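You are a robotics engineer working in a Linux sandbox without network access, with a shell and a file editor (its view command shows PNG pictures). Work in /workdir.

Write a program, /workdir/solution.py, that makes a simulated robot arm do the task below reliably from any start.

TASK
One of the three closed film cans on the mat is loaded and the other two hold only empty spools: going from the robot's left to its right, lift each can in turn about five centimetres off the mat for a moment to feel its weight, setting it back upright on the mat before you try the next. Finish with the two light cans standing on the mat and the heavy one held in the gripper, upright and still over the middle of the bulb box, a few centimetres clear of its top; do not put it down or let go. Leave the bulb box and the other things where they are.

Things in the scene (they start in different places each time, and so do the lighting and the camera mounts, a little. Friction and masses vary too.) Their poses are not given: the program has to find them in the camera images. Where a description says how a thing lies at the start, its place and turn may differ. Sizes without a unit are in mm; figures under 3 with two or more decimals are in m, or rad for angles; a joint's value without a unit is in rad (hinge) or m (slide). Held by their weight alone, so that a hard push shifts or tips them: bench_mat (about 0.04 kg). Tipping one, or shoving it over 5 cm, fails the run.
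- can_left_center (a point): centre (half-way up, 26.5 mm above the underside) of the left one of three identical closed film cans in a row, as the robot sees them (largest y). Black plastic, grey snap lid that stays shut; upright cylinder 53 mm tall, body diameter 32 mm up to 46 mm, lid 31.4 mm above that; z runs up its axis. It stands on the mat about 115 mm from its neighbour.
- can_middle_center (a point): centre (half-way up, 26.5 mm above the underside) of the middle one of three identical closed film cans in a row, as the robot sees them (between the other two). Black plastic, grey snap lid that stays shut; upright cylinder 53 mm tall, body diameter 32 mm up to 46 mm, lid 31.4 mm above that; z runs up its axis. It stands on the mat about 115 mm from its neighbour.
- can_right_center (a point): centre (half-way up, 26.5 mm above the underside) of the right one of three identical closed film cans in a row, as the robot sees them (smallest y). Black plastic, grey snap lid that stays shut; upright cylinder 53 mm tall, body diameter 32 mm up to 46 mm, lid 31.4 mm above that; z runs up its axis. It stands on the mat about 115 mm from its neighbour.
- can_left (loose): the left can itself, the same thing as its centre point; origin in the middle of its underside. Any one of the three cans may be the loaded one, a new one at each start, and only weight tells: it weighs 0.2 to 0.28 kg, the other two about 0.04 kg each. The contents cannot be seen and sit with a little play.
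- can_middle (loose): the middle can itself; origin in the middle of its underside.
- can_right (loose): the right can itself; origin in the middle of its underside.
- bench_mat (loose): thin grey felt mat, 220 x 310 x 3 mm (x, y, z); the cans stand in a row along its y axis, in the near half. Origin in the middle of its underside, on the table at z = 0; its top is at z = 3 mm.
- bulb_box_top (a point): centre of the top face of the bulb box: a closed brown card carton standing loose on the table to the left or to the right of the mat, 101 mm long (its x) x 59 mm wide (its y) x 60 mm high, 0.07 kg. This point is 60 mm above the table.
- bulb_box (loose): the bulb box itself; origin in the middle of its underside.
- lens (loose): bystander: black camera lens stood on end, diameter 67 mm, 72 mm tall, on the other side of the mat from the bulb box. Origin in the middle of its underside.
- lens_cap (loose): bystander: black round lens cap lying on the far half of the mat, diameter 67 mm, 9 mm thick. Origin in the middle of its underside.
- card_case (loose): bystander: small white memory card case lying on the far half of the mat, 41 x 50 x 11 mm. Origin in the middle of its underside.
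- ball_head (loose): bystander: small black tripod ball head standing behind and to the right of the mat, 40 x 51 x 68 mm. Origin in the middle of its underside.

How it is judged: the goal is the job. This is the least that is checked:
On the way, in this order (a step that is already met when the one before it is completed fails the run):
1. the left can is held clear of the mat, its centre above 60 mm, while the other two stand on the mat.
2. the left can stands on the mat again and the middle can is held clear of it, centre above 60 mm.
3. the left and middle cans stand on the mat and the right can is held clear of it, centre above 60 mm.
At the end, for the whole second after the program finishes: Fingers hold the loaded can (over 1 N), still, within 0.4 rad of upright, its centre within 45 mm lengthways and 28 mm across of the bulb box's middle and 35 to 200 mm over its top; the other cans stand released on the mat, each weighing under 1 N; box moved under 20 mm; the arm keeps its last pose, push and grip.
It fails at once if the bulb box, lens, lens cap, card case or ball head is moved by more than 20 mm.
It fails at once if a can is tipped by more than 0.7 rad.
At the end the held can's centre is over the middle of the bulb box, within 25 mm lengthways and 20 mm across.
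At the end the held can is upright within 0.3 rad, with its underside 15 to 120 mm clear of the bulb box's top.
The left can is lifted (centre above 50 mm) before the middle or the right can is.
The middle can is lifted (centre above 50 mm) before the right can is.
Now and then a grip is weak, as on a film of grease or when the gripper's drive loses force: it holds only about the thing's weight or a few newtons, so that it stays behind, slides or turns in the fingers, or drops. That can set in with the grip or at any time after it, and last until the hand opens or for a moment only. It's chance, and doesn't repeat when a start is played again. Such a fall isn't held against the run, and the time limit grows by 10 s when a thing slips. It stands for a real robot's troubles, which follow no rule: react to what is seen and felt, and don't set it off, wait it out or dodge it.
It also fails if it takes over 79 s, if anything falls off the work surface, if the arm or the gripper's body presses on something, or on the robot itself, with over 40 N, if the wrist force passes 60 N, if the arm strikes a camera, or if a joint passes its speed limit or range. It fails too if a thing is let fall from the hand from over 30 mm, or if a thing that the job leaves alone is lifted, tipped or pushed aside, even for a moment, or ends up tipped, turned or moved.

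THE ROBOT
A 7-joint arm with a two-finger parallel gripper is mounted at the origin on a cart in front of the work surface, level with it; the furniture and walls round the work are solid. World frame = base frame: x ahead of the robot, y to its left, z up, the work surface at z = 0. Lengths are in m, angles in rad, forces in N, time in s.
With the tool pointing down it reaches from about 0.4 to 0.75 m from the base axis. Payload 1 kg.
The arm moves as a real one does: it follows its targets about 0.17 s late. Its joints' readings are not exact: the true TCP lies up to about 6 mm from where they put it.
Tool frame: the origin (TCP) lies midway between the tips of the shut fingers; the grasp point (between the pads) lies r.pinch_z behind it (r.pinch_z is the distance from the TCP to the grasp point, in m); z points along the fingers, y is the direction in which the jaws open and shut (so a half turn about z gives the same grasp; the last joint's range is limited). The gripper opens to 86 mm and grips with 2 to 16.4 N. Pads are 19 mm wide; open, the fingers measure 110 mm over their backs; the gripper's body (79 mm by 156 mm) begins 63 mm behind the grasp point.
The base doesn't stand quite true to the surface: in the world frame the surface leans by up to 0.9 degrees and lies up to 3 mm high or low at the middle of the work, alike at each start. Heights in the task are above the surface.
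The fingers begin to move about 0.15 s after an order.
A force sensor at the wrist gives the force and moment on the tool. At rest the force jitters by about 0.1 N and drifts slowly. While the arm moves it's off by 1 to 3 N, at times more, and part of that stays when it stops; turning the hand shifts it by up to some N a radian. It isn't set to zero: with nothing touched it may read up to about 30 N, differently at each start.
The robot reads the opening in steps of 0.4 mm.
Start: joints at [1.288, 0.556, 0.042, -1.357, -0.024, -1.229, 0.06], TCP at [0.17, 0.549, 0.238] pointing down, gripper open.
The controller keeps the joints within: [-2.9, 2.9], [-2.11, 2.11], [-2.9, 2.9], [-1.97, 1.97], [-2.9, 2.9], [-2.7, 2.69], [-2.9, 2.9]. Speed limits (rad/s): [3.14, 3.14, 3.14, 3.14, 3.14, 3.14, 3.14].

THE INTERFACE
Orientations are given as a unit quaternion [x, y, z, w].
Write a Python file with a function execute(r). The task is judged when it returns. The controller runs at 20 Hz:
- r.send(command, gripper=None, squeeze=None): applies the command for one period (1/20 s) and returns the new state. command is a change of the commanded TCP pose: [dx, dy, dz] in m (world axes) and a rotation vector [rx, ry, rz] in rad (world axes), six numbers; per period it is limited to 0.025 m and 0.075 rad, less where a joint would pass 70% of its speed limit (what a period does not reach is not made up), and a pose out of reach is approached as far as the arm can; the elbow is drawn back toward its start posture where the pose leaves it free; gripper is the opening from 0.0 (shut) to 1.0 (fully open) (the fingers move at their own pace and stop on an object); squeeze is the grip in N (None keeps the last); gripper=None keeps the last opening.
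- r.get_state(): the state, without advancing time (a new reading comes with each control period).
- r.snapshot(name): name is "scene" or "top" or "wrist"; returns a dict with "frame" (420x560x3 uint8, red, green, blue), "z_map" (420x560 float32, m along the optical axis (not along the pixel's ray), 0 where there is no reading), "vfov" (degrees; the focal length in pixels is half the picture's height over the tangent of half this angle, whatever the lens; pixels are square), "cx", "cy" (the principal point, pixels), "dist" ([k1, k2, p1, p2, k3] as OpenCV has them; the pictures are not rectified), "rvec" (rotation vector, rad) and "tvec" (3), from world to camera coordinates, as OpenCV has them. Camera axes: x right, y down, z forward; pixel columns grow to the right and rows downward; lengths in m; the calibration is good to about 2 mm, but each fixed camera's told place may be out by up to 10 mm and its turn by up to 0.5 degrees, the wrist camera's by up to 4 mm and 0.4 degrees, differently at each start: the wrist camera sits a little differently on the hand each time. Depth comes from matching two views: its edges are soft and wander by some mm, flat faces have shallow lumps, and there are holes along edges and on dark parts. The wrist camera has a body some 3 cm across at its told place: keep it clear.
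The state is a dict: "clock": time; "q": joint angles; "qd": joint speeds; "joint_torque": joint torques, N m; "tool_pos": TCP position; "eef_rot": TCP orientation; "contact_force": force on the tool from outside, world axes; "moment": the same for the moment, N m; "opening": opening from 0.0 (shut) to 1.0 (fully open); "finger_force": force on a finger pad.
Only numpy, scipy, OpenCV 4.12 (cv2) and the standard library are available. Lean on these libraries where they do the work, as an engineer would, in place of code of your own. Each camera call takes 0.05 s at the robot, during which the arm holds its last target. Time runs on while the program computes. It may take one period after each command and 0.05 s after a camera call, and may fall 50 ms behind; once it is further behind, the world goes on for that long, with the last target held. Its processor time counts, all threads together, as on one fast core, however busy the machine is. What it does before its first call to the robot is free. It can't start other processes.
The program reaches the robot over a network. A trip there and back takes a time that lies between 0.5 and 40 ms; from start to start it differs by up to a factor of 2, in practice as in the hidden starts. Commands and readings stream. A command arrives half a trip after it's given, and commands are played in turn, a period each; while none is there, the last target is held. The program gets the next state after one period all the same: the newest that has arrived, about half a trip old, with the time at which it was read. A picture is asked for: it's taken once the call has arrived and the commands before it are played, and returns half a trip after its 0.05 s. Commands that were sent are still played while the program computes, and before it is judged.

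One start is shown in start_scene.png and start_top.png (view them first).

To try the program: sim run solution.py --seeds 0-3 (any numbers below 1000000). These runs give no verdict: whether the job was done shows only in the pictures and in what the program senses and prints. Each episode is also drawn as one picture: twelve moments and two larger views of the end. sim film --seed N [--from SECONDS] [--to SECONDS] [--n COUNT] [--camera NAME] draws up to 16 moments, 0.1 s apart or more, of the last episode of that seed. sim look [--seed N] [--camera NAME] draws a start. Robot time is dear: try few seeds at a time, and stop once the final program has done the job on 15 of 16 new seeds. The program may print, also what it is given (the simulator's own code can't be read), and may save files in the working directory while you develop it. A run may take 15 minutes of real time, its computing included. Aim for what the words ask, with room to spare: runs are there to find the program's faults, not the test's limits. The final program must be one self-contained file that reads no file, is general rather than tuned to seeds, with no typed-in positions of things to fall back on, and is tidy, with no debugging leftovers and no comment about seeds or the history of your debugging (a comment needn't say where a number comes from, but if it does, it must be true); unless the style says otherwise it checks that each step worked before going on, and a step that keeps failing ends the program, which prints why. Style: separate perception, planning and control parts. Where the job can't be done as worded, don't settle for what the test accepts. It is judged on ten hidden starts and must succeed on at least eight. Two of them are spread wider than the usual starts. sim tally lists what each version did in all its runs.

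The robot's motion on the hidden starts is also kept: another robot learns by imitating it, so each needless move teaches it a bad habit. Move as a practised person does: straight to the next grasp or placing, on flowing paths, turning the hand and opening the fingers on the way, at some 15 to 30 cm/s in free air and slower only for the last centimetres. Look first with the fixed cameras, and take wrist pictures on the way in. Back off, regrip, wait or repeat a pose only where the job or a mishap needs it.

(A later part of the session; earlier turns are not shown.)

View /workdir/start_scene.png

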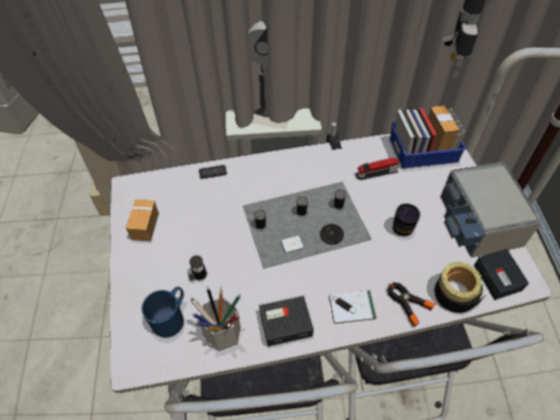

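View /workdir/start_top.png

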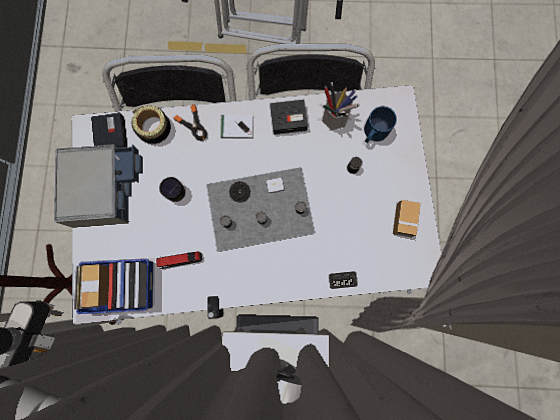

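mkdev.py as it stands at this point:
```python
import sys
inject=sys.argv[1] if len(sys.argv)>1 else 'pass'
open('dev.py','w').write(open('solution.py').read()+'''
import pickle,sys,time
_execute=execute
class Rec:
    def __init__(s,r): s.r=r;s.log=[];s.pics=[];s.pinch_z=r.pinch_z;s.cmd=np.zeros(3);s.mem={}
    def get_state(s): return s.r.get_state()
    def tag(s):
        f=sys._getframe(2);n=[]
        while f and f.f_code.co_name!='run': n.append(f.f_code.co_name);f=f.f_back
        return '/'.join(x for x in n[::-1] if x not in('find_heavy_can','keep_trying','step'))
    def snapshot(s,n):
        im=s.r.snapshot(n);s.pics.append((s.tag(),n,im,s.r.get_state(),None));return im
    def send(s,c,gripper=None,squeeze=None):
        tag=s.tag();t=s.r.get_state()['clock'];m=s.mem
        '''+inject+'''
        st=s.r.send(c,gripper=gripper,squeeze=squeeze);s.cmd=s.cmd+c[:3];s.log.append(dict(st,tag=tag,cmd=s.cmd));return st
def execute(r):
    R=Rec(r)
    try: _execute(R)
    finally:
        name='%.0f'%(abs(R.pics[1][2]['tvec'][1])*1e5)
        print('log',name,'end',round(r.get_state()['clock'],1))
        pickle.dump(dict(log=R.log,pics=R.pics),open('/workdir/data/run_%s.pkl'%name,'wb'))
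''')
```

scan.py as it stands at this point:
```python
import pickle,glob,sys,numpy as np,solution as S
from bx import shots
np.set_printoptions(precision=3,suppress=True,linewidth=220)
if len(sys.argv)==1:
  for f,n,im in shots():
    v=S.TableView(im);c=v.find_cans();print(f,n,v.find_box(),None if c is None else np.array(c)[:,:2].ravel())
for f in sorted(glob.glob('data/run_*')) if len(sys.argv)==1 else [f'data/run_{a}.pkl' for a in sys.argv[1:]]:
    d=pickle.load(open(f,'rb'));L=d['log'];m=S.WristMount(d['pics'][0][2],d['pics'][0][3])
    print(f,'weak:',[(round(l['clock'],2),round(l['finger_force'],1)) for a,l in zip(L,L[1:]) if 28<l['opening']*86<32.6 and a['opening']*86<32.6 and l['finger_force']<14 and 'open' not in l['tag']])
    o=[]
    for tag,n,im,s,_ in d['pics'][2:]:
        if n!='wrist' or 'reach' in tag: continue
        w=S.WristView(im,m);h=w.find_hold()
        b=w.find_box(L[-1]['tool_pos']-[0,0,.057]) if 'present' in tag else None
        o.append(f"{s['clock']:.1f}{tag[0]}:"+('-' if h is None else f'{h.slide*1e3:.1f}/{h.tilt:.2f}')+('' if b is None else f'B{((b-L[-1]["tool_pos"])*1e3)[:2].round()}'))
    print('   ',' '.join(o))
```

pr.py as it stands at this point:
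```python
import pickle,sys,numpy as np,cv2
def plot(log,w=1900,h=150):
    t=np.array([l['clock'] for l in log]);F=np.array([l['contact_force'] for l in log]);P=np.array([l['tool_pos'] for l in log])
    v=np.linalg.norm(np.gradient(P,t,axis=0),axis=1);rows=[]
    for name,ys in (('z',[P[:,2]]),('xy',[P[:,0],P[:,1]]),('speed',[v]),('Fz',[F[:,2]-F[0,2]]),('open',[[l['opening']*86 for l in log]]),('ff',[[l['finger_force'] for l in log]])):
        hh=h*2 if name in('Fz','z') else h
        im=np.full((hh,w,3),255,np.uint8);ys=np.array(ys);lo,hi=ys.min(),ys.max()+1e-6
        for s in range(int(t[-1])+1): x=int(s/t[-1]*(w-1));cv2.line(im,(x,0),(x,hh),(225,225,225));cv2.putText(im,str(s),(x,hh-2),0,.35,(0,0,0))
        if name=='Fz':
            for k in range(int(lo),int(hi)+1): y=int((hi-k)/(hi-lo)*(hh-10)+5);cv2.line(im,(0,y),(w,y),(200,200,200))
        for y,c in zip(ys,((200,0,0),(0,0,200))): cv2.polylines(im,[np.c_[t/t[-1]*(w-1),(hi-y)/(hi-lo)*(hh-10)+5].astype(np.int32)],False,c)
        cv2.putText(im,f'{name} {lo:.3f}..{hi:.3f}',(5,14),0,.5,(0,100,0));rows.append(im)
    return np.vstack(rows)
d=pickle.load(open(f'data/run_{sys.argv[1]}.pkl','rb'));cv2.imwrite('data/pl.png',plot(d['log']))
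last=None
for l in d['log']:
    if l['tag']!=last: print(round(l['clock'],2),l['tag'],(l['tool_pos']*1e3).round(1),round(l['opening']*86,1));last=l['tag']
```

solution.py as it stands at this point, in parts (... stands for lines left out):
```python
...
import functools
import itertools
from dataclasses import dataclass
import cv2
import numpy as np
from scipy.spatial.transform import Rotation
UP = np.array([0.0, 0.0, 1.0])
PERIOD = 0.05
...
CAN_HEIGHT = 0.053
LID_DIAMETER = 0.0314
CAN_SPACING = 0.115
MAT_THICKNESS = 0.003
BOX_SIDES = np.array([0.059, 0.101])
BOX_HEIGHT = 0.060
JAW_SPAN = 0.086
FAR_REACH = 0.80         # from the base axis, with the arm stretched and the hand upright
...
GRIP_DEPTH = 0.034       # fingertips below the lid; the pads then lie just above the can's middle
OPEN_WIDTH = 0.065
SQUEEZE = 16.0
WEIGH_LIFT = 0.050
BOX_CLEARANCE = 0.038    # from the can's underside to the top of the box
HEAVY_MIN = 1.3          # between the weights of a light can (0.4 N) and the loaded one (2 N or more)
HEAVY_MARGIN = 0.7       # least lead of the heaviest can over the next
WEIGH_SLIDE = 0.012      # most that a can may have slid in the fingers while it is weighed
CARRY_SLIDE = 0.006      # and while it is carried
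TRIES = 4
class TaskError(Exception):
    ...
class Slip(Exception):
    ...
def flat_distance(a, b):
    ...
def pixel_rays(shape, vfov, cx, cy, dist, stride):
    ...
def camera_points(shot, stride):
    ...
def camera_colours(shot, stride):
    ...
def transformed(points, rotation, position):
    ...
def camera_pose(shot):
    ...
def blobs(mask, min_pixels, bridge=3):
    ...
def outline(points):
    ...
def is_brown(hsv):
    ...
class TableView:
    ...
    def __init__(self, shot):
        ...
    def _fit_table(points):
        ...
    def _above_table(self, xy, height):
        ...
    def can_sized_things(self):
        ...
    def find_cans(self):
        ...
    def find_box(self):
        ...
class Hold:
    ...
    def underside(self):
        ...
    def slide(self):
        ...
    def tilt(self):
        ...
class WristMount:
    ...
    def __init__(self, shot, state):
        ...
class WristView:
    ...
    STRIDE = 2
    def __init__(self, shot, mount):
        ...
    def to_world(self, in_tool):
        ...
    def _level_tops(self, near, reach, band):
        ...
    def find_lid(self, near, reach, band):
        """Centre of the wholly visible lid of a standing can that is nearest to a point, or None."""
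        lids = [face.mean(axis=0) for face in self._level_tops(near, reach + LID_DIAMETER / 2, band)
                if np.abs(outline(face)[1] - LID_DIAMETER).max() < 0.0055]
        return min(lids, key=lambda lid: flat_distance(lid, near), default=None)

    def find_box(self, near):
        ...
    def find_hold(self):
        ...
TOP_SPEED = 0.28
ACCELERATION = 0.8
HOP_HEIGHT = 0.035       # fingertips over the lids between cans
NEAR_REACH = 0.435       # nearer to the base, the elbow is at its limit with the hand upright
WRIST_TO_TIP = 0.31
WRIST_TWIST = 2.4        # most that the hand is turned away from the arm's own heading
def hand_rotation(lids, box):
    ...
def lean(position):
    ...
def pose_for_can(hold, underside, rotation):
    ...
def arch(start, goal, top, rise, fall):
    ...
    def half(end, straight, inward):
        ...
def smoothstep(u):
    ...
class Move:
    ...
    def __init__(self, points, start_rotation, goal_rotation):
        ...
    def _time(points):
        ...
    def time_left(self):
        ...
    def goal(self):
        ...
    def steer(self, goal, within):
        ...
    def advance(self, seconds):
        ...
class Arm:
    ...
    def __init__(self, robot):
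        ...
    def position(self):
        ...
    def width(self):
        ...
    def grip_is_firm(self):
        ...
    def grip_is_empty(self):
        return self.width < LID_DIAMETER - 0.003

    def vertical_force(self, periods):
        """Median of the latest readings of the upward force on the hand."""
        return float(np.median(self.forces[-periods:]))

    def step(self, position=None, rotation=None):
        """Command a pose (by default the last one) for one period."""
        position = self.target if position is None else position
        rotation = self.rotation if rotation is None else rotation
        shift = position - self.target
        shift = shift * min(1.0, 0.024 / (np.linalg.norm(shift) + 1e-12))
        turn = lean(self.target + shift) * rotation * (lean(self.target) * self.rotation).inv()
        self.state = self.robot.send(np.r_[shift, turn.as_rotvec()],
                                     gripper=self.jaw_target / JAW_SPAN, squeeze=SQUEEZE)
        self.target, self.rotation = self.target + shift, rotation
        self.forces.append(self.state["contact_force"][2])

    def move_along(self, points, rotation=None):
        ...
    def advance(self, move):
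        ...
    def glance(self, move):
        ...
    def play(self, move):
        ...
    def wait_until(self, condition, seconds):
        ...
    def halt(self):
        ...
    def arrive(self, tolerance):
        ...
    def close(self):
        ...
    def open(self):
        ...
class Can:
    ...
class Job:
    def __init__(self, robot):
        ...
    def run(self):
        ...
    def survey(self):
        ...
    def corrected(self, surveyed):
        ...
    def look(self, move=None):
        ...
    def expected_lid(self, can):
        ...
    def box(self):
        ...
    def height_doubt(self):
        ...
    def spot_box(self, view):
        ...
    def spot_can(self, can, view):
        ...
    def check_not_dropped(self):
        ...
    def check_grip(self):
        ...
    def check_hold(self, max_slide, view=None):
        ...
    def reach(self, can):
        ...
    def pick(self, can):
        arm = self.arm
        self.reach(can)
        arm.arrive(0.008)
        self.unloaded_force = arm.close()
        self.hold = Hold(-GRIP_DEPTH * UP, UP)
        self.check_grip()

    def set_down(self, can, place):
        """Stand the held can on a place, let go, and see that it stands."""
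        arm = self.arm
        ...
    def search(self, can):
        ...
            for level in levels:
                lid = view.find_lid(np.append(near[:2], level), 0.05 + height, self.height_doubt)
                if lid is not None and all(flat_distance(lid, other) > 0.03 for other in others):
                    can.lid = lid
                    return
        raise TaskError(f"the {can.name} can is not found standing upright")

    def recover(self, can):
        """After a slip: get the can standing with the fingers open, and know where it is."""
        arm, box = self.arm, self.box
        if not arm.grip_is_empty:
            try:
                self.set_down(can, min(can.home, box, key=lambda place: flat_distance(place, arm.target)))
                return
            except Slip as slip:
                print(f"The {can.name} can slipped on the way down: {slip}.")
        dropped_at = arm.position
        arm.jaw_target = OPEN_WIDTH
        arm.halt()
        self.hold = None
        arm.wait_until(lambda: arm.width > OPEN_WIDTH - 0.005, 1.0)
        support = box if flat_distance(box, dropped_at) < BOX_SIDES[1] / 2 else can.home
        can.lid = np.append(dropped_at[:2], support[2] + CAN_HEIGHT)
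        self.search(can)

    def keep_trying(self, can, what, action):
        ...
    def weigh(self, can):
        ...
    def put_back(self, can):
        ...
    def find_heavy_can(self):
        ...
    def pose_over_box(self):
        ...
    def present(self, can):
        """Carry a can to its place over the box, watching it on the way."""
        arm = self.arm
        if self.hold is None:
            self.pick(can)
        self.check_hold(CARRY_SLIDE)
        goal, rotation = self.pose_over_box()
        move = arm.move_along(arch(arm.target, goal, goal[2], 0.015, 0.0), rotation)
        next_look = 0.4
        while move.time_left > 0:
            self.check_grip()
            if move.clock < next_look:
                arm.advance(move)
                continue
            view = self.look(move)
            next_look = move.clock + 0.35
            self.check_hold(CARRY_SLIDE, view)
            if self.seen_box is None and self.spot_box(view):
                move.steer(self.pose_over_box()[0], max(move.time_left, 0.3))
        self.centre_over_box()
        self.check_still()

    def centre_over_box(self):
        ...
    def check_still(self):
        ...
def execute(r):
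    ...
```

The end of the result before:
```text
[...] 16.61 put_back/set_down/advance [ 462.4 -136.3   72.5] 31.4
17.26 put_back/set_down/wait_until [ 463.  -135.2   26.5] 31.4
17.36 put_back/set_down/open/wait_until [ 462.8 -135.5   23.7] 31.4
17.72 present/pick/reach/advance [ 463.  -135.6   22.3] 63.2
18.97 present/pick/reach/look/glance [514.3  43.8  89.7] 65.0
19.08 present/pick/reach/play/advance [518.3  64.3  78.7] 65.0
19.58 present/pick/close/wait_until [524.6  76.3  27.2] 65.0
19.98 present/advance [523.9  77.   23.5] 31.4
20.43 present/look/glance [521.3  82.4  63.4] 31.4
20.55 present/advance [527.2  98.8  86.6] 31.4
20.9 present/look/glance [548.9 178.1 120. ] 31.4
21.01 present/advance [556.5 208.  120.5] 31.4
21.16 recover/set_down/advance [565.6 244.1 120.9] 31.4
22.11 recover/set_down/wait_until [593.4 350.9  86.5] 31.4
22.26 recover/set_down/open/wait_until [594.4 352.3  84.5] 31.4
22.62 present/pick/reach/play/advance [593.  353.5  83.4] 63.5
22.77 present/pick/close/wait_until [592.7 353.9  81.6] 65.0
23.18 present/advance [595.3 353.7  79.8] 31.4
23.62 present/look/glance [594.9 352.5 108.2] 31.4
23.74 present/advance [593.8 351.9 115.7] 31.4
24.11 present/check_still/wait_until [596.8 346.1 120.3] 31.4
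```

```bash
cd /workdir; python3 - <<'E'
s=open('solution.py').read()
def rep(a,b,n=1):
    global s
    assert s.count(a)==n,(a,s.count(a)); s=s.replace(a,b)
rep('''            self.check_grip()
            if move.clock < next_look:
                arm.advance(move)
                continue
''','''            # A weak grip is renewed on the mat while that is near; further on, the can is watched closely.
            if self.nearest_rest(can) is can.home:
                self.check_grip()
            self.check_not_dropped()
            if arm.grip_is_firm and move.clock < next_look:
                arm.advance(move)
                continue
''')
rep('''self.set_down(can, min(can.home, box, key=lambda place: flat_distance(place, arm.target)))''','''self.set_down(can, self.nearest_rest(can))''')
rep('''    def recover(self, can):''','''    def nearest_rest(self, can):
        """Where a slipping can is soonest stood for a new grip: its place on the mat or the box's top."""
        return min(can.home, self.box, key=lambda place: flat_distance(place, self.arm.target))

    def recover(self, can):''')
open('solution.py','w').write(s)
E
cat > inj2.txt <<'E'
t0=m.setdefault(tag,t)
        if tag=='weigh/wait_until' and 'D' not in m and t>t0+.1: m['D']=t
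        if 'D' in m and t<m['D']+.2: gripper=.385
        if tag=='present/advance' and 'E' not in m and t>t0+1.3: m['E']=t
        if 'E' in m and t<m['E']+.3: squeeze=6.
        if tag=='present/centre_over_box/arrive/wait_until' and 'C' not in m: m['C']=t
        if 'C' in m and t<m['C']+.2: gripper=.385
E
python3 mkdev.py "$(cat inj2.txt)"; sim run dev.py --seeds 6-6;  python3 scan.py 53707; python3 pr.py 53707
```

```text
seed 6: ran (28.15 s)
  peaks (forces smoothed over 0.04 s; joint_speed as a share of its limit): {'wrist_N': 8.44, 'joint_speed': 0.22}
  printed:
    The left can slipped: it left the fingers.
    The left can weighs 1.99 N.
    The middle can weighs 0.49 N.
    The right can weighs 0.55 N.
    The can is 2 mm from its place over the box and tilted by 0.01 rad.
    The left can slipped: the grip is weak.
    The left can slipped on the way down: it left the fingers.
    The can is 5 mm from its place over the box and tilted by 0.02 rad.
    Holding the left can over the bulb box.
    log 53707 end 26.9
seed 6 drawn, picture: /workdir/pics/film_19_6.png
1 run
data/run_53707.pkl weak: [(4.67, 0.0), (5.28, 0.0), (21.44, 6.0), (21.49, 6.0), (21.61, 6.0), (21.73, 6.0), (22.88, 0.0), (23.48, 0.0)]
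    5.5r:- 7.9w:1.0/0.01 9.1p:0.6/0.03 12.3w:0.9/0.03 13.5p:0.1/0.02 16.6w:0.8/0.01 17.8p:0.1/0.01 20.6p:0.6/0.03 21.1p:0.7/0.01 21.6p:0.8/0.01 21.7p:0.7/0.03 21.8p:0.8/0.03 21.9p:0.8/0.01 22.4p:0.8/0.01B[-1.  1.] 22.8p:0.8/0.01B[-1. -0.] 24.2r:- 26.1p:1.0/0.01B[-0.  0.] 26.4p:0.9/0.02B[-1. -1.] 26.9p:0.9/0.01B[-1. -1.]
0.17 weigh/pick/reach/advance [168.5 549.8 238.3] 85.9
2.37 weigh/pick/reach/look/glance [481.4 125.8 191.7] 65.0
2.48 weigh/pick/reach/play/advance [495.4 107.7 170.1] 65.0
3.23 weigh/pick/arrive/wait_until [517.7  87.9  32.2] 65.0
3.33 weigh/pick/close/wait_until [517.   88.1  27.8] 65.0
3.73 weigh/advance [515.9  89.   25.1] 31.4
4.38 weigh/wait_until [515.5  89.1  70. ] 31.4
4.97 recover/halt [516.5  88.   75.2] 14.8
5.08 recover/wait_until [516.2  87.6  75.3] 2.2
5.59 weigh/pick/reach/look/glance [517.7  87.7  75.3] 64.6
5.71 weigh/pick/reach/play/advance [517.7  87.8  75.2] 65.0
6.26 weigh/pick/close/wait_until [519.6  86.7  29.1] 65.0
6.66 weigh/advance [519.5  86.9  25.2] 31.4
7.31 weigh/wait_until [518.9  87.7  70. ] 31.4
7.97 put_back/set_down/advance [519.3  86.9  74.6] 31.4
8.68 put_back/set_down/wait_until [515.2  85.6  27.9] 31.4
8.78 put_back/set_down/open/wait_until [515.1  87.   25.5] 31.4
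9.14 weigh/pick/reach/advance [515.3  86.6  24.4] 63.5
10.04 weigh/pick/reach/look/glance [501.1  -1.9  90. ] 65.0
10.15 weigh/pick/reach/play/advance [498.7 -21.   83.7] 65.0
10.65 weigh/pick/close/wait_until [497.9 -36.   28.8] 65.0
11.05 weigh/advance [498.2 -35.6  25. ] 31.8
11.7 weigh/wait_until [497.6 -35.5  70.1] 31.8
12.36 put_back/set_down/advance [497.9 -35.5  74.4] 31.8
13.01 put_back/set_down/wait_until [497.2 -36.5  28.5] 31.8
13.16 put_back/set_down/open/wait_until [497.2 -36.3  25. ] 31.8
13.52 weigh/pick/reach/advance [497.1 -36.1  24.1] 63.2
14.32 weigh/pick/reach/look/glance [484.4 -94.8  89.5] 65.0
14.43 weigh/pick/reach/play/advance [ 481.6 -115.9   84.4] 65.0
14.93 weigh/pick/arrive/wait_until [ 470.9 -132.2   29.3] 65.0
14.98 weigh/pick/close/wait_until [ 470.8 -132.2   27.4] 65.0
15.38 weigh/advance [ 470.8 -131.8   24.7] 31.8
16.03 weigh/wait_until [ 470.2 -131.6   69.9] 31.8
16.7 put_back/set_down/advance [ 470.4 -131.9   74.2] 31.8
17.35 put_back/set_down/wait_until [ 471.3 -132.3   28.1] 31.8
17.45 put_back/set_down/open/wait_until [ 471.3 -132.4   25.2] 31.8
17.82 present/pick/reach/advance [ 471.2 -132.2   23.7] 63.5
19.07 present/pick/reach/look/glance [509.   51.1  92.5] 65.0
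19.18 present/pick/reach/play/advance [511.8  71.6  83. ] 65.0
19.68 present/pick/arrive/wait_until [517.5  85.8  29.3] 65.0
19.73 present/pick/close/wait_until [517.4  85.8  27.5] 65.0
20.12 present/advance [516.7  86.5  25. ] 31.4
20.57 present/look/glance [514.4  83.4  65.1] 31.4
20.68 present/advance [521.3  66.9  87.1] 31.4
21.03 present/look/glance [550.3 -12.  120.6] 31.4
21.14 present/advance [561.5 -41.  121.9] 31.4
21.49 present/look/glance [ 592.2 -129.7  121.9] 31.4
21.96 present/advance [ 624.4 -221.1  120.6] 31.4
22.31 present/look/glance [ 637.5 -257.9  120.4] 31.4
22.42 present/advance [ 640.5 -264.3  120.9] 31.4
22.72 present/centre_over_box/arrive/wait_until [ 639.7 -275.4  122.7] 31.4
22.82 present/check_still/wait_until [ 638.7 -278.2  122.9] 31.4
22.93 recover/set_down/advance [ 639.8 -278.1  124. ] 32.8
23.18 recover/halt [ 642.3 -279.4  117.2] 14.8
23.27 recover/wait_until [ 642.1 -279.   114.8] 2.2
23.73 recover/search/play/advance [ 642.7 -279.4  119.6] 63.9
24.28 present/pick/reach/look/glance [ 643.3 -279.7  146.6] 65.0
24.4 present/pick/reach/play/advance [ 643.3 -279.5  148.4] 65.0
25.15 present/pick/arrive/wait_until [ 654.5 -275.3   87.3] 65.0
25.2 present/pick/close/wait_until [ 654.2 -275.8   85.5] 65.0
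25.6 present/advance [ 653.8 -276.5   83.2] 31.4
26.05 present/look/glance [ 650.9 -276.8  112.6] 31.4
26.17 present/advance [ 648.2 -277.5  122.6] 31.4
26.27 present/centre_over_box/arrive/wait_until [ 643.8 -276.3  122.9] 31.4
26.48 present/check_still/wait_until [ 640.2 -275.3  122.2] 31.4
```

```bash
cd /workdir; cat > inj3.txt <<'E'
t0=m.setdefault(tag,t)
        if tag=='present/advance' and 'C' not in m and t>t0+.65: m['C']=t
        if 'C' in m and t<m['C']+.2: gripper=.385
E
python3 mkdev.py "$(cat inj3.txt)"; sim run dev.py --seeds 11-11; python3 pr.py 55427 | tail -22; cp $(ls -t pics/film_*_11.png | head -1) data/f.png
```

View /workdir/data/f.png

```text
seed 11: ran (18.45 s)
  peaks (forces smoothed over 0.04 s; joint_speed as a share of its limit): {'wrist_N': 7.69, 'joint_speed': 0.32}
  printed:
    The left can weighs 0.71 N.
    The middle can weighs 0.43 N.
    The right can weighs 2.48 N.
    The right can slipped: it slid 40 mm and turned 0.08 rad.
    The right can slipped on the way down: it left the fingers.
    Stopped: the right can is not found standing upright.
    log 55427 end 17.1
seed 11 drawn, picture: /workdir/pics/film_20_11.png
1 run
7.29 weigh/pick/reach/play/advance [ 425.5 -100.7   75.7] 65.0
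7.79 weigh/pick/close/wait_until [ 419.8 -114.9   23.8] 65.0
8.19 weigh/advance [ 419.4 -115.1   19.7] 31.4
8.84 weigh/wait_until [ 418.8 -114.7   64.6] 31.4
9.51 put_back/set_down/advance [ 419.  -115.    69.2] 31.4
10.16 put_back/set_down/wait_until [ 418.7 -115.4   23.2] 31.4
10.31 put_back/set_down/open/wait_until [ 418.5 -115.4   19.7] 31.4
10.68 weigh/pick/reach/advance [ 418.4 -115.1   18.3] 63.2
11.57 weigh/pick/reach/look/glance [ 391.3 -201.    85.8] 65.0
11.69 weigh/pick/reach/play/advance [ 384.7 -221.9   76.6] 65.0
12.19 weigh/pick/arrive/wait_until [ 383.5 -232.6   24. ] 65.0
12.24 weigh/pick/close/wait_until [ 383.3 -232.6   22.1] 65.0
12.64 weigh/advance [ 382.8 -232.5   19.3] 31.4
13.29 weigh/wait_until [ 382.6 -232.    64.2] 31.4
13.96 present/advance [ 382.7 -232.4   68.9] 31.4
14.41 present/look/glance [ 390.7 -239.   103. ] 31.4
14.53 present/advance [ 406.9 -255.9  115.6] 31.4
14.82 present/look/glance [ 456.8 -309.4  121.3] 32.8
14.94 recover/set_down/advance [ 481.1 -334.3  121.2] 33.2
15.09 recover/halt [ 492.5 -348.5  120.2] 13.4
15.19 recover/wait_until [ 493.7 -350.1  120.3] 1.8
15.71 recover/search/play/advance [ 490.  -346.   120.3] 64.6
```

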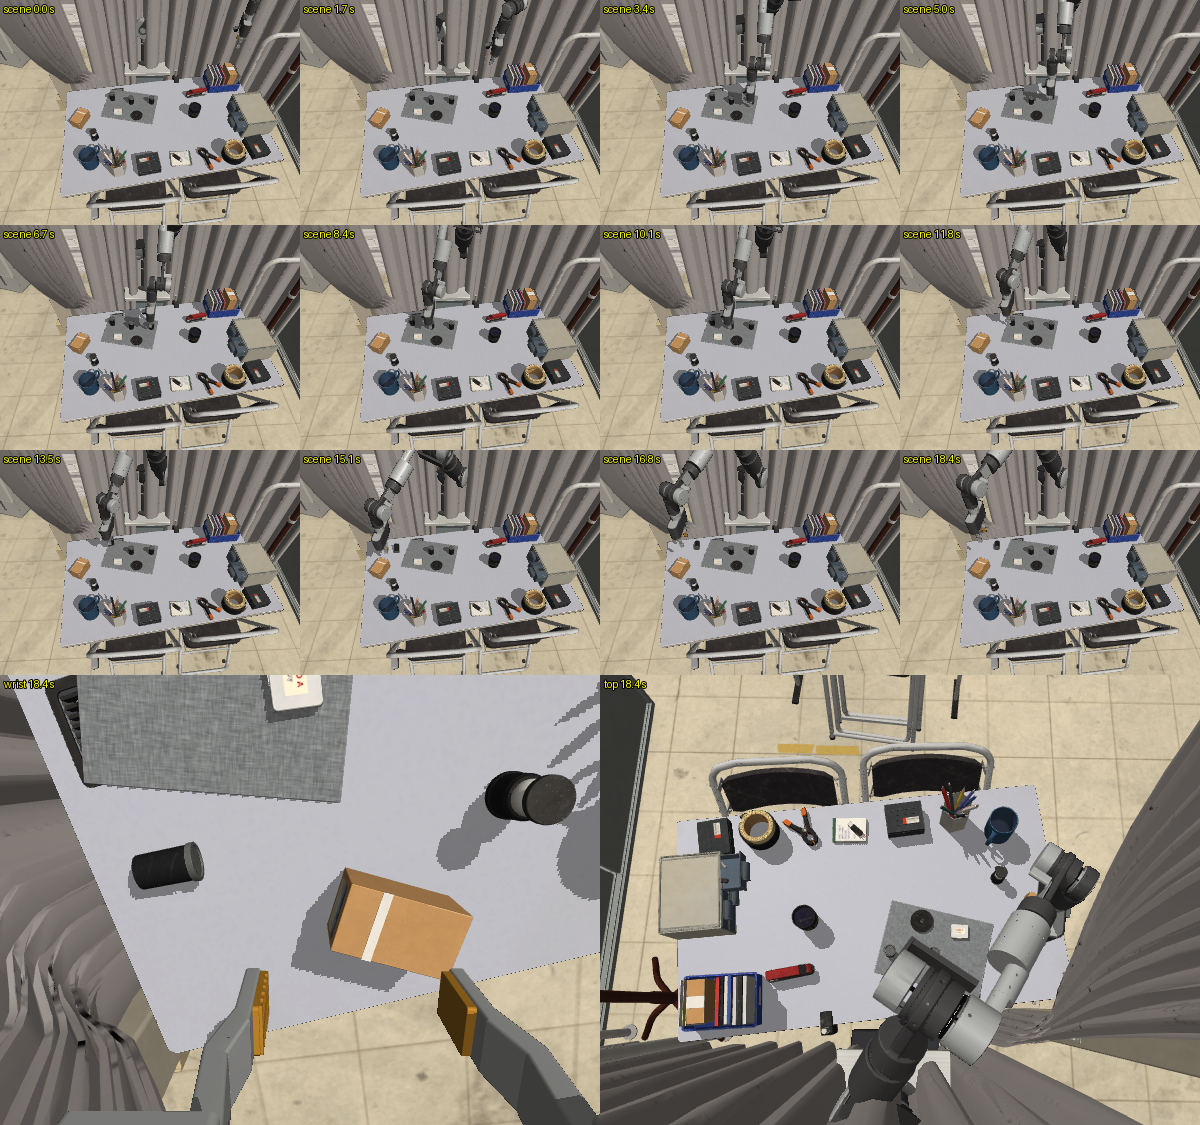

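```bash
cd /workdir; sed -n '/^# Task/,$p' solution.py; awk 'length>105' solution.py; python3 -m pyflakes solution.py 2>&1 | head
```

```text
# Task
# ---------------------------------------------------------------------------------------------

@dataclass
class Can:
    name: str
    surveyed: np.ndarray          # centre of the lid as the fixed camera saw it
    lid: np.ndarray = None        # centre of the lid as the wrist camera last saw it standing
    home: np.ndarray = None       # its place on the mat (centre of the underside)
    weight: float = 0.0


class Job:
    def __init__(self, robot):
        self.robot = robot
        self.arm = Arm(robot)
        self.mount = WristMount(robot.snapshot("wrist"), self.arm.state)
        lids, self.surveyed_box = self.survey()
        self.cans = [Can(name, lid) for name, lid in zip(("left", "middle", "right"), lids)]
        self.rotation = hand_rotation(lids, self.surveyed_box)
        self.survey_errors = []       # wrist camera's less fixed camera's position, for each can seen
        self.seen_box = None          # centre of the box's top as the wrist camera last saw it
        self.hold = None              # how the can in the fingers was last seen
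        self.unloaded_force = 0.0

    def run(self):
        heavy = self.find_heavy_can()
        self.keep_trying(heavy, "hold it over the box", self.present)
        print(f"Holding the {heavy.name} can over the bulb box.")

    # -- Looking

    def survey(self):
        for camera in ("top", "scene") * 3:
            view = TableView(self.robot.snapshot(camera))
            lids, box = view.find_cans(), view.find_box()
            if lids is not None and box is not None:
                return lids, box
        raise TaskError("the fixed cameras do not show the " + ("cans" if lids is None else "bulb box"))

    def corrected(self, surveyed):
        """A position from the fixed camera, rid of the error that the wrist camera has shown."""
        return surveyed + np.mean(self.survey_errors, axis=0) if self.survey_errors else surveyed

    def look(self, move=None):
        shot = self.robot.snapshot("wrist") if move is None else self.arm.glance(move)
        return WristView(shot, self.mount)

    def expected_lid(self, can):
        return self.corrected(can.surveyed) if can.lid is None else can.lid

    @property
    def box(self):
        return self.corrected(self.surveyed_box) if self.seen_box is None else self.seen_box

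    @property
    def height_doubt(self):
        return 0.012 if self.survey_errors else 0.028

    def spot_box(self, view):
        """Update the box's position from a wrist picture, and tell whether it was in it."""
        top = view.find_box(self.box)
        if top is not None:
            self.seen_box = top
        return top is not None

    def spot_can(self, can, view):
        """Update a standing can's position from a wrist picture, and tell whether it was in it."""
        lid = view.find_lid(self.expected_lid(can), 0.045, self.height_doubt)
        if lid is None:
            return False
        can.lid = lid
        if can.home is None:
            can.home = lid - CAN_HEIGHT * UP
            self.survey_errors.append(lid - can.surveyed)
        return True

    def check_not_dropped(self):
        if self.arm.grip_is_empty:
            raise Slip("it left the fingers")

    def check_grip(self):
        self.check_not_dropped()
        if not self.arm.grip_is_firm:
            raise Slip("the grip is weak")

    def check_hold(self, max_slide, view=None):
        """Check how the can sits in the fingers, by a new picture or else as it was last seen."""
        hold = self.hold if view is None else view.find_hold()
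        if hold is None:
            raise Slip("its lid is not seen between the fingers")
        self.hold = hold
        if hold.slide > max_slide or hold.tilt > 0.2:
            raise Slip(f"it slid {hold.slide * 1000:.0f} mm and turned {hold.tilt:.2f} rad")

    # -- Picking up and setting down

    def reach(self, can):
        """Bring the open fingers round a can, aiming by a wrist picture taken on the way in."""
        arm = self.arm
        for _ in range(TRIES):
            lid = self.expected_lid(can)
            goal = lid - GRIP_DEPTH * UP
            if flat_distance(arm.target, goal) < 0.008 and arm.target[2] < lid[2]:
                arm.play(arm.move_along(np.array([arm.target, goal]), self.rotation))
                return
            top = max(arm.target[2], lid[2] + HOP_HEIGHT)
            path = arch(arm.target, goal, top, max(lid[2] - arm.target[2], 0.0), GRIP_DEPTH)
            move = arm.move_along(path, self.rotation)
            sight = max(0.012, 0.2 * (top - lid[2]))
            while flat_distance(arm.target, goal) > sight:
                arm.advance(move)
            seen = self.spot_can(can, self.look(move))
            while not seen and arm.target[2] > lid[2] + 0.025:
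                seen = self.spot_can(can, self.look(move))
            if seen:
                move.steer(can.lid - GRIP_DEPTH * UP, 0.3 + 15 * np.linalg.norm(can.lid - lid))
                arm.play(move)
                return
            self.search(can)
        raise TaskError(f"the {can.name} can is not found on the way in")

    def pick(self, can):
        arm = self.arm
        self.reach(can)
        arm.arrive(0.008)
        self.unloaded_force = arm.close()
        self.hold = Hold(-GRIP_DEPTH * UP, UP)
        self.check_grip()

    def set_down(self, can, place):
        """Stand the held can on a place, let go, and see that it stands."""
        arm = self.arm
        goal, rotation = pose_for_can(self.hold, place - 0.0015 * UP, self.rotation)
        move = arm.move_along(arch(arm.target, goal, arm.target[2], 0.0, 0.02), rotation)
        while move.time_left > 0:
            self.check_not_dropped()
            if min(arm.forces[-2:]) > self.unloaded_force + 6.0:
                arm.halt()
                break
            arm.advance(move)
        arm.wait_until(lambda: arm.position[2] < arm.target[2] + 0.003, 0.3)
        self.hold = None
        arm.open()
        for _ in range(TRIES):
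            view = self.look()
            standing = view.find_hold()
            if standing is not None and view.tool_rotation[2] @ standing.axis < -np.cos(0.1):
                can.lid = view.to_world(standing.lid)
                return
            arm.step()
        can.lid = place + CAN_HEIGHT * UP
        self.search(can)

    # -- Mishaps

    def search(self, can):
        """Find a can that is not where it was expected, looking from higher up each time."""
        arm = self.arm
        near = self.expected_lid(can)
        levels = {near[2], self.corrected(can.surveyed)[2]}
        others = [self.expected_lid(other) for other in self.cans if other is not can]
        for height in (0.03, 0.10, 0.18):
            if arm.target[2] < near[2] + height - 0.015:
                arm.play(arm.move_along(np.array([arm.target, [*arm.target[:2], near[2] + height]])))
            view = self.look()
            for level in levels:
                lid = view.find_lid(np.append(near[:2], level), 0.05 + height, self.height_doubt)
                if lid is not None and all(flat_distance(lid, other) > 0.03 for other in others):
                    can.lid = lid
                    return
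        raise TaskError(f"the {can.name} can is not found standing upright")

    def nearest_rest(self, can):
        """Where a slipping can is soonest stood for a new grip: its place on the mat or the box's top."""
        return min(can.home, self.box, key=lambda place: flat_distance(place, self.arm.target))

    def recover(self, can):
        """After a slip: get the can standing with the fingers open, and know where it is."""
        arm, box = self.arm, self.box
        if not arm.grip_is_empty:
            try:
                self.set_down(can, self.nearest_rest(can))
                return
            except Slip as slip:
                print(f"The {can.name} can slipped on the way down: {slip}.")
        dropped_at = arm.position
        arm.jaw_target = OPEN_WIDTH
        arm.halt()
        self.hold = None
        arm.wait_until(lambda: arm.width > OPEN_WIDTH - 0.005, 1.0)
        support = box if flat_distance(box, dropped_at) < BOX_SIDES[1] / 2 else can.home
        can.lid = np.append(dropped_at[:2], support[2] + CAN_HEIGHT)
        self.search(can)

    def keep_trying(self, can, what, action):
        for _ in range(TRIES):
            try:
                action(can)
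                return
            except Slip as slip:
                print(f"The {can.name} can slipped: {slip}.")
                self.recover(can)
        raise TaskError(f"the {can.name} can slips at every try to {what}")

    # -- The steps of the job

    def weigh(self, can):
        """Pick a can up, hold it still above the mat and read its weight."""
        arm = self.arm
        self.pick(can)
        move = arm.move_along(np.array([arm.target, arm.target + WEIGH_LIFT * UP]))
        while move.time_left > 0:
            arm.advance(move)
            self.check_not_dropped()
        arm.wait_until(lambda: arm.grip_is_empty, 0.6)
        self.check_not_dropped()
        can.weight = self.unloaded_force - arm.vertical_force(8)
        self.check_hold(WEIGH_SLIDE, self.look())
        print(f"The {can.name} can weighs {can.weight:.2f} N.")

    def put_back(self, can):
        """Return a can to its place on the mat. One that slips out has to be found standing there."""
        if self.hold is None:
            if flat_distance(can.lid, can.home) < 0.02:
                return
            self.pick(can)
            self.arm.play(self.arm.move_along(np.array([self.arm.target, self.arm.target + 0.02 * UP])))
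        self.set_down(can, can.home)

    def find_heavy_can(self):
        """Weigh the cans in turn. The last stays in the hand if it is the heavy one."""
        for _ in range(2):
            for can in self.cans:
                self.keep_trying(can, "weigh it", self.weigh)
                *_, second, heaviest = sorted(self.cans, key=lambda each: each.weight)
                decided = (can is self.cans[-1] and heaviest.weight > HEAVY_MIN
                           and heaviest.weight > second.weight + HEAVY_MARGIN)
                if not (decided and can is heaviest):
                    self.keep_trying(can, "put it back", self.put_back)
            if decided:
                return heaviest
        raise TaskError("no can is clearly heavier than the other two")

    def pose_over_box(self):
        return pose_for_can(self.hold, self.box + BOX_CLEARANCE * UP, self.rotation)

    def present(self, can):
        """Carry a can to its place over the box, watching it on the way."""
        arm = self.arm
        if self.hold is None:
            self.pick(can)
        self.check_hold(CARRY_SLIDE)
        goal, rotation = self.pose_over_box()
        move = arm.move_along(arch(arm.target, goal, goal[2], 0.015, 0.0), rotation)
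        next_look = 0.4
        while move.time_left > 0:
            # A weak grip is renewed on the mat while that is near; further on, the can is watched closely.
            if self.nearest_rest(can) is can.home:
                self.check_grip()
            self.check_not_dropped()
            if arm.grip_is_firm and move.clock < next_look:
                arm.advance(move)
                continue
            view = self.look(move)
            next_look = move.clock + 0.35
            self.check_hold(CARRY_SLIDE, view)
            if self.seen_box is None and self.spot_box(view):
                move.steer(self.pose_over_box()[0], max(move.time_left, 0.3))
        self.centre_over_box()
        self.check_still()

    def centre_over_box(self):
        """See that the can is over the middle of the box, and bring it there if it is not."""
        arm = self.arm
        for _ in range(TRIES):
            arm.arrive(0.004)
            view = self.look()
            self.check_hold(CARRY_SLIDE, view)
            self.spot_box(view)
            error = self.box + BOX_CLEARANCE * UP - view.to_world(self.hold.underside)
            if np.linalg.norm(error) > 0.009:
                arm.play(arm.move_along(np.array([arm.target, arm.target + error])))
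            elif self.seen_box is not None:
                print(f"The can is {np.linalg.norm(error) * 1000:.0f} mm from its place over the box"
                      f" and tilted by {self.hold.tilt:.2f} rad.")
                return
        raise TaskError("the wrist camera does not show the middle of the box under the can")

    def check_still(self):
        slide = self.hold.slide
        self.arm.wait_until(lambda: not self.arm.grip_is_firm, 0.35)
        self.check_grip()
        self.check_hold(CARRY_SLIDE, self.look())
        if self.hold.slide > slide + 0.0008:
            raise Slip("it creeps down in the fingers")


def execute(r):
    try:
        Job(r).run()
    except TaskError as error:
        print(f"Stopped: {error}.")
        """A wrist picture on the way. It holds the arm for a period, which the steps round it make up."""
        """Where a slipping can is soonest stood for a new grip: its place on the mat or the box's top."""
            # A weak grip is renewed on the mat while that is near; further on, the can is watched closely.
```

```bash
cd /workdir; python3 - <<'E'
s=open('solution.py').read()
def rep(a,b,n=1):
    global s
    assert s.count(a)==n,(a,s.count(a)); s=s.replace(a,b)
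rep('''            if min(arm.forces[-2:]) > self.unloaded_force + 6.0:
                arm.halt()
''','''            # A can that has slid down since it was last seen lands early.
            if arm.position[2] < goal[2] + GRIP_DEPTH and arm.is_pushed_up(self.unloaded_force + 6.0):
                arm.halt()
''')
rep('''    def step(self, position=None''','''    def is_pushed_up(self, force):
        return min(self.forces[-2:]) > force

    def step(self, position=None''')
rep('''                if np.abs(outline(face)[1] - LID_DIAMETER).max() < 0.0055]
''','''                if np.abs(outline(face)[1] - LID_DIAMETER).max() < 0.0055
                and abs(face[:, 2].mean() - near[2]) < 0.7 * band]
''')
rep('''        return 0.012 if self.survey_errors else 0.028''','''        """How far above and below its expected height a lid is looked for."""
        return 0.012 if self.survey_errors else 0.032''')
rep('"""A wrist picture on the way. It holds the arm for a period, which the steps round it make up."""','"""A wrist picture on the way; the steps round it make up for the period it takes."""')
rep('''"""Where a slipping can is soonest stood for a new grip: its place on the mat or the box's top."""''','''"""Where a slipping can is soonest stood for a new grip: its own place or the box's top."""''')
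rep("# A weak grip is renewed on the mat while that is near; further on, the can is watched closely.","# Near the mat a weak grip is renewed at once; further on, the can is watched closely.")
rep("# wrist camera's less fixed camera's position, for each can seen","# per can: position by wrist camera minus position by fixed camera")
open('solution.py','w').write(s)
E
sim run solution.py --seeds 100-103; sim run solution.py --seeds 104-107
```

```text
seed 100: ran (20.89 s)
  peaks (forces smoothed over 0.04 s; joint_speed as a share of its limit): {'wrist_N': 4.35, 'joint_speed': 0.18}
  printed:
    The left can weighs 2.64 N.
    The middle can weighs 0.58 N.
    The right can weighs 0.76 N.
    The can is 3 mm from its place over the box and tilted by 0.02 rad.
    Holding the left can over the bulb box.
seed 101: ran (17.75 s)
  peaks (forces smoothed over 0.04 s; joint_speed as a share of its limit): {'wrist_N': 3.79, 'joint_speed': 0.25}
  printed:
    The left can weighs 0.61 N.
    The middle can weighs 0.55 N.
    The right can weighs 2.69 N.
    The can is 4 mm from its place over the box and tilted by 0.01 rad.
    Holding the right can over the bulb box.
seed 102: ran (20.63 s)
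  peaks (forces smoothed over 0.04 s; joint_speed as a share of its limit): {'wrist_N': 4.39, 'joint_speed': 0.26}
  printed:
    The left can weighs 0.67 N.
    The middle can weighs 2.37 N.
    The right can weighs 0.56 N.
    The can is 3 mm from its place over the box and tilted by 0.02 rad.
    Holding the middle can over the bulb box.
seed 103: ran (20.16 s)
  peaks (forces smoothed over 0.04 s; joint_speed as a share of its limit): {'wrist_N': 3.63, 'joint_speed': 0.24}
  printed:
    The left can weighs 0.58 N.
    The middle can weighs 2.18 N.
    The right can weighs 0.40 N.
    The can is 7 mm from its place over the box and tilted by 0.03 rad.
    Holding the middle can over the bulb box.
seed 100 drawn, picture: /workdir/pics/film_24_100.png
seed 101 drawn, picture: /workdir/pics/film_24_101.png
seed 102 drawn, picture: /workdir/pics/film_24_102.png
seed 103 drawn, picture: /workdir/pics/film_24_103.png
4 run
seed 104: ran (21.6 s)
  peaks (forces smoothed over 0.04 s; joint_speed as a share of its limit): {'wrist_N': 3.95, 'joint_speed': 0.29}
  printed:
    The left can weighs 2.69 N.
    The middle can weighs 0.61 N.
    The right can weighs 0.67 N.
    The can is 2 mm from its place over the box and tilted by 0.02 rad.
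    Holding the left can over the bulb box.
seed 105: ran (21.62 s)
  peaks (forces smoothed over 0.04 s; joint_speed as a share of its limit): {'wrist_N': 4.1, 'joint_speed': 0.23}
  printed:
    The left can weighs 2.81 N.
    The middle can weighs 0.75 N.
    The right can weighs 0.25 N.
    The can is 5 mm from its place over the box and tilted by 0.02 rad.
    Holding the left can over the bulb box.
seed 106: ran (17.77 s)
  peaks (forces smoothed over 0.04 s; joint_speed as a share of its limit): {'wrist_N': 3.91, 'joint_speed': 0.24}
  printed:
    The left can weighs 0.44 N.
    The middle can weighs 0.57 N.
    The right can weighs 2.66 N.
    The can is 5 mm from its place over the box and tilted by 0.01 rad.
    Holding the right can over the bulb box.
seed 107: ran (20.18 s)
  peaks (forces smoothed over 0.04 s; joint_speed as a share of its limit): {'wrist_N': 3.97, 'joint_speed': 0.38}
  printed:
    The left can weighs 0.66 N.
    The middle can weighs 2.61 N.
    The right can weighs 0.54 N.
    The can is 3 mm from its place over the box and tilted by 0.02 rad.
    Holding the middle can over the bulb box.
seed 104 drawn, picture: /workdir/pics/film_28_104.png
seed 105 drawn, picture: /workdir/pics/film_28_105.png
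seed 106 drawn, picture: /workdir/pics/film_28_106.png
seed 107 drawn, picture: /workdir/pics/film_28_107.png
4 run
```

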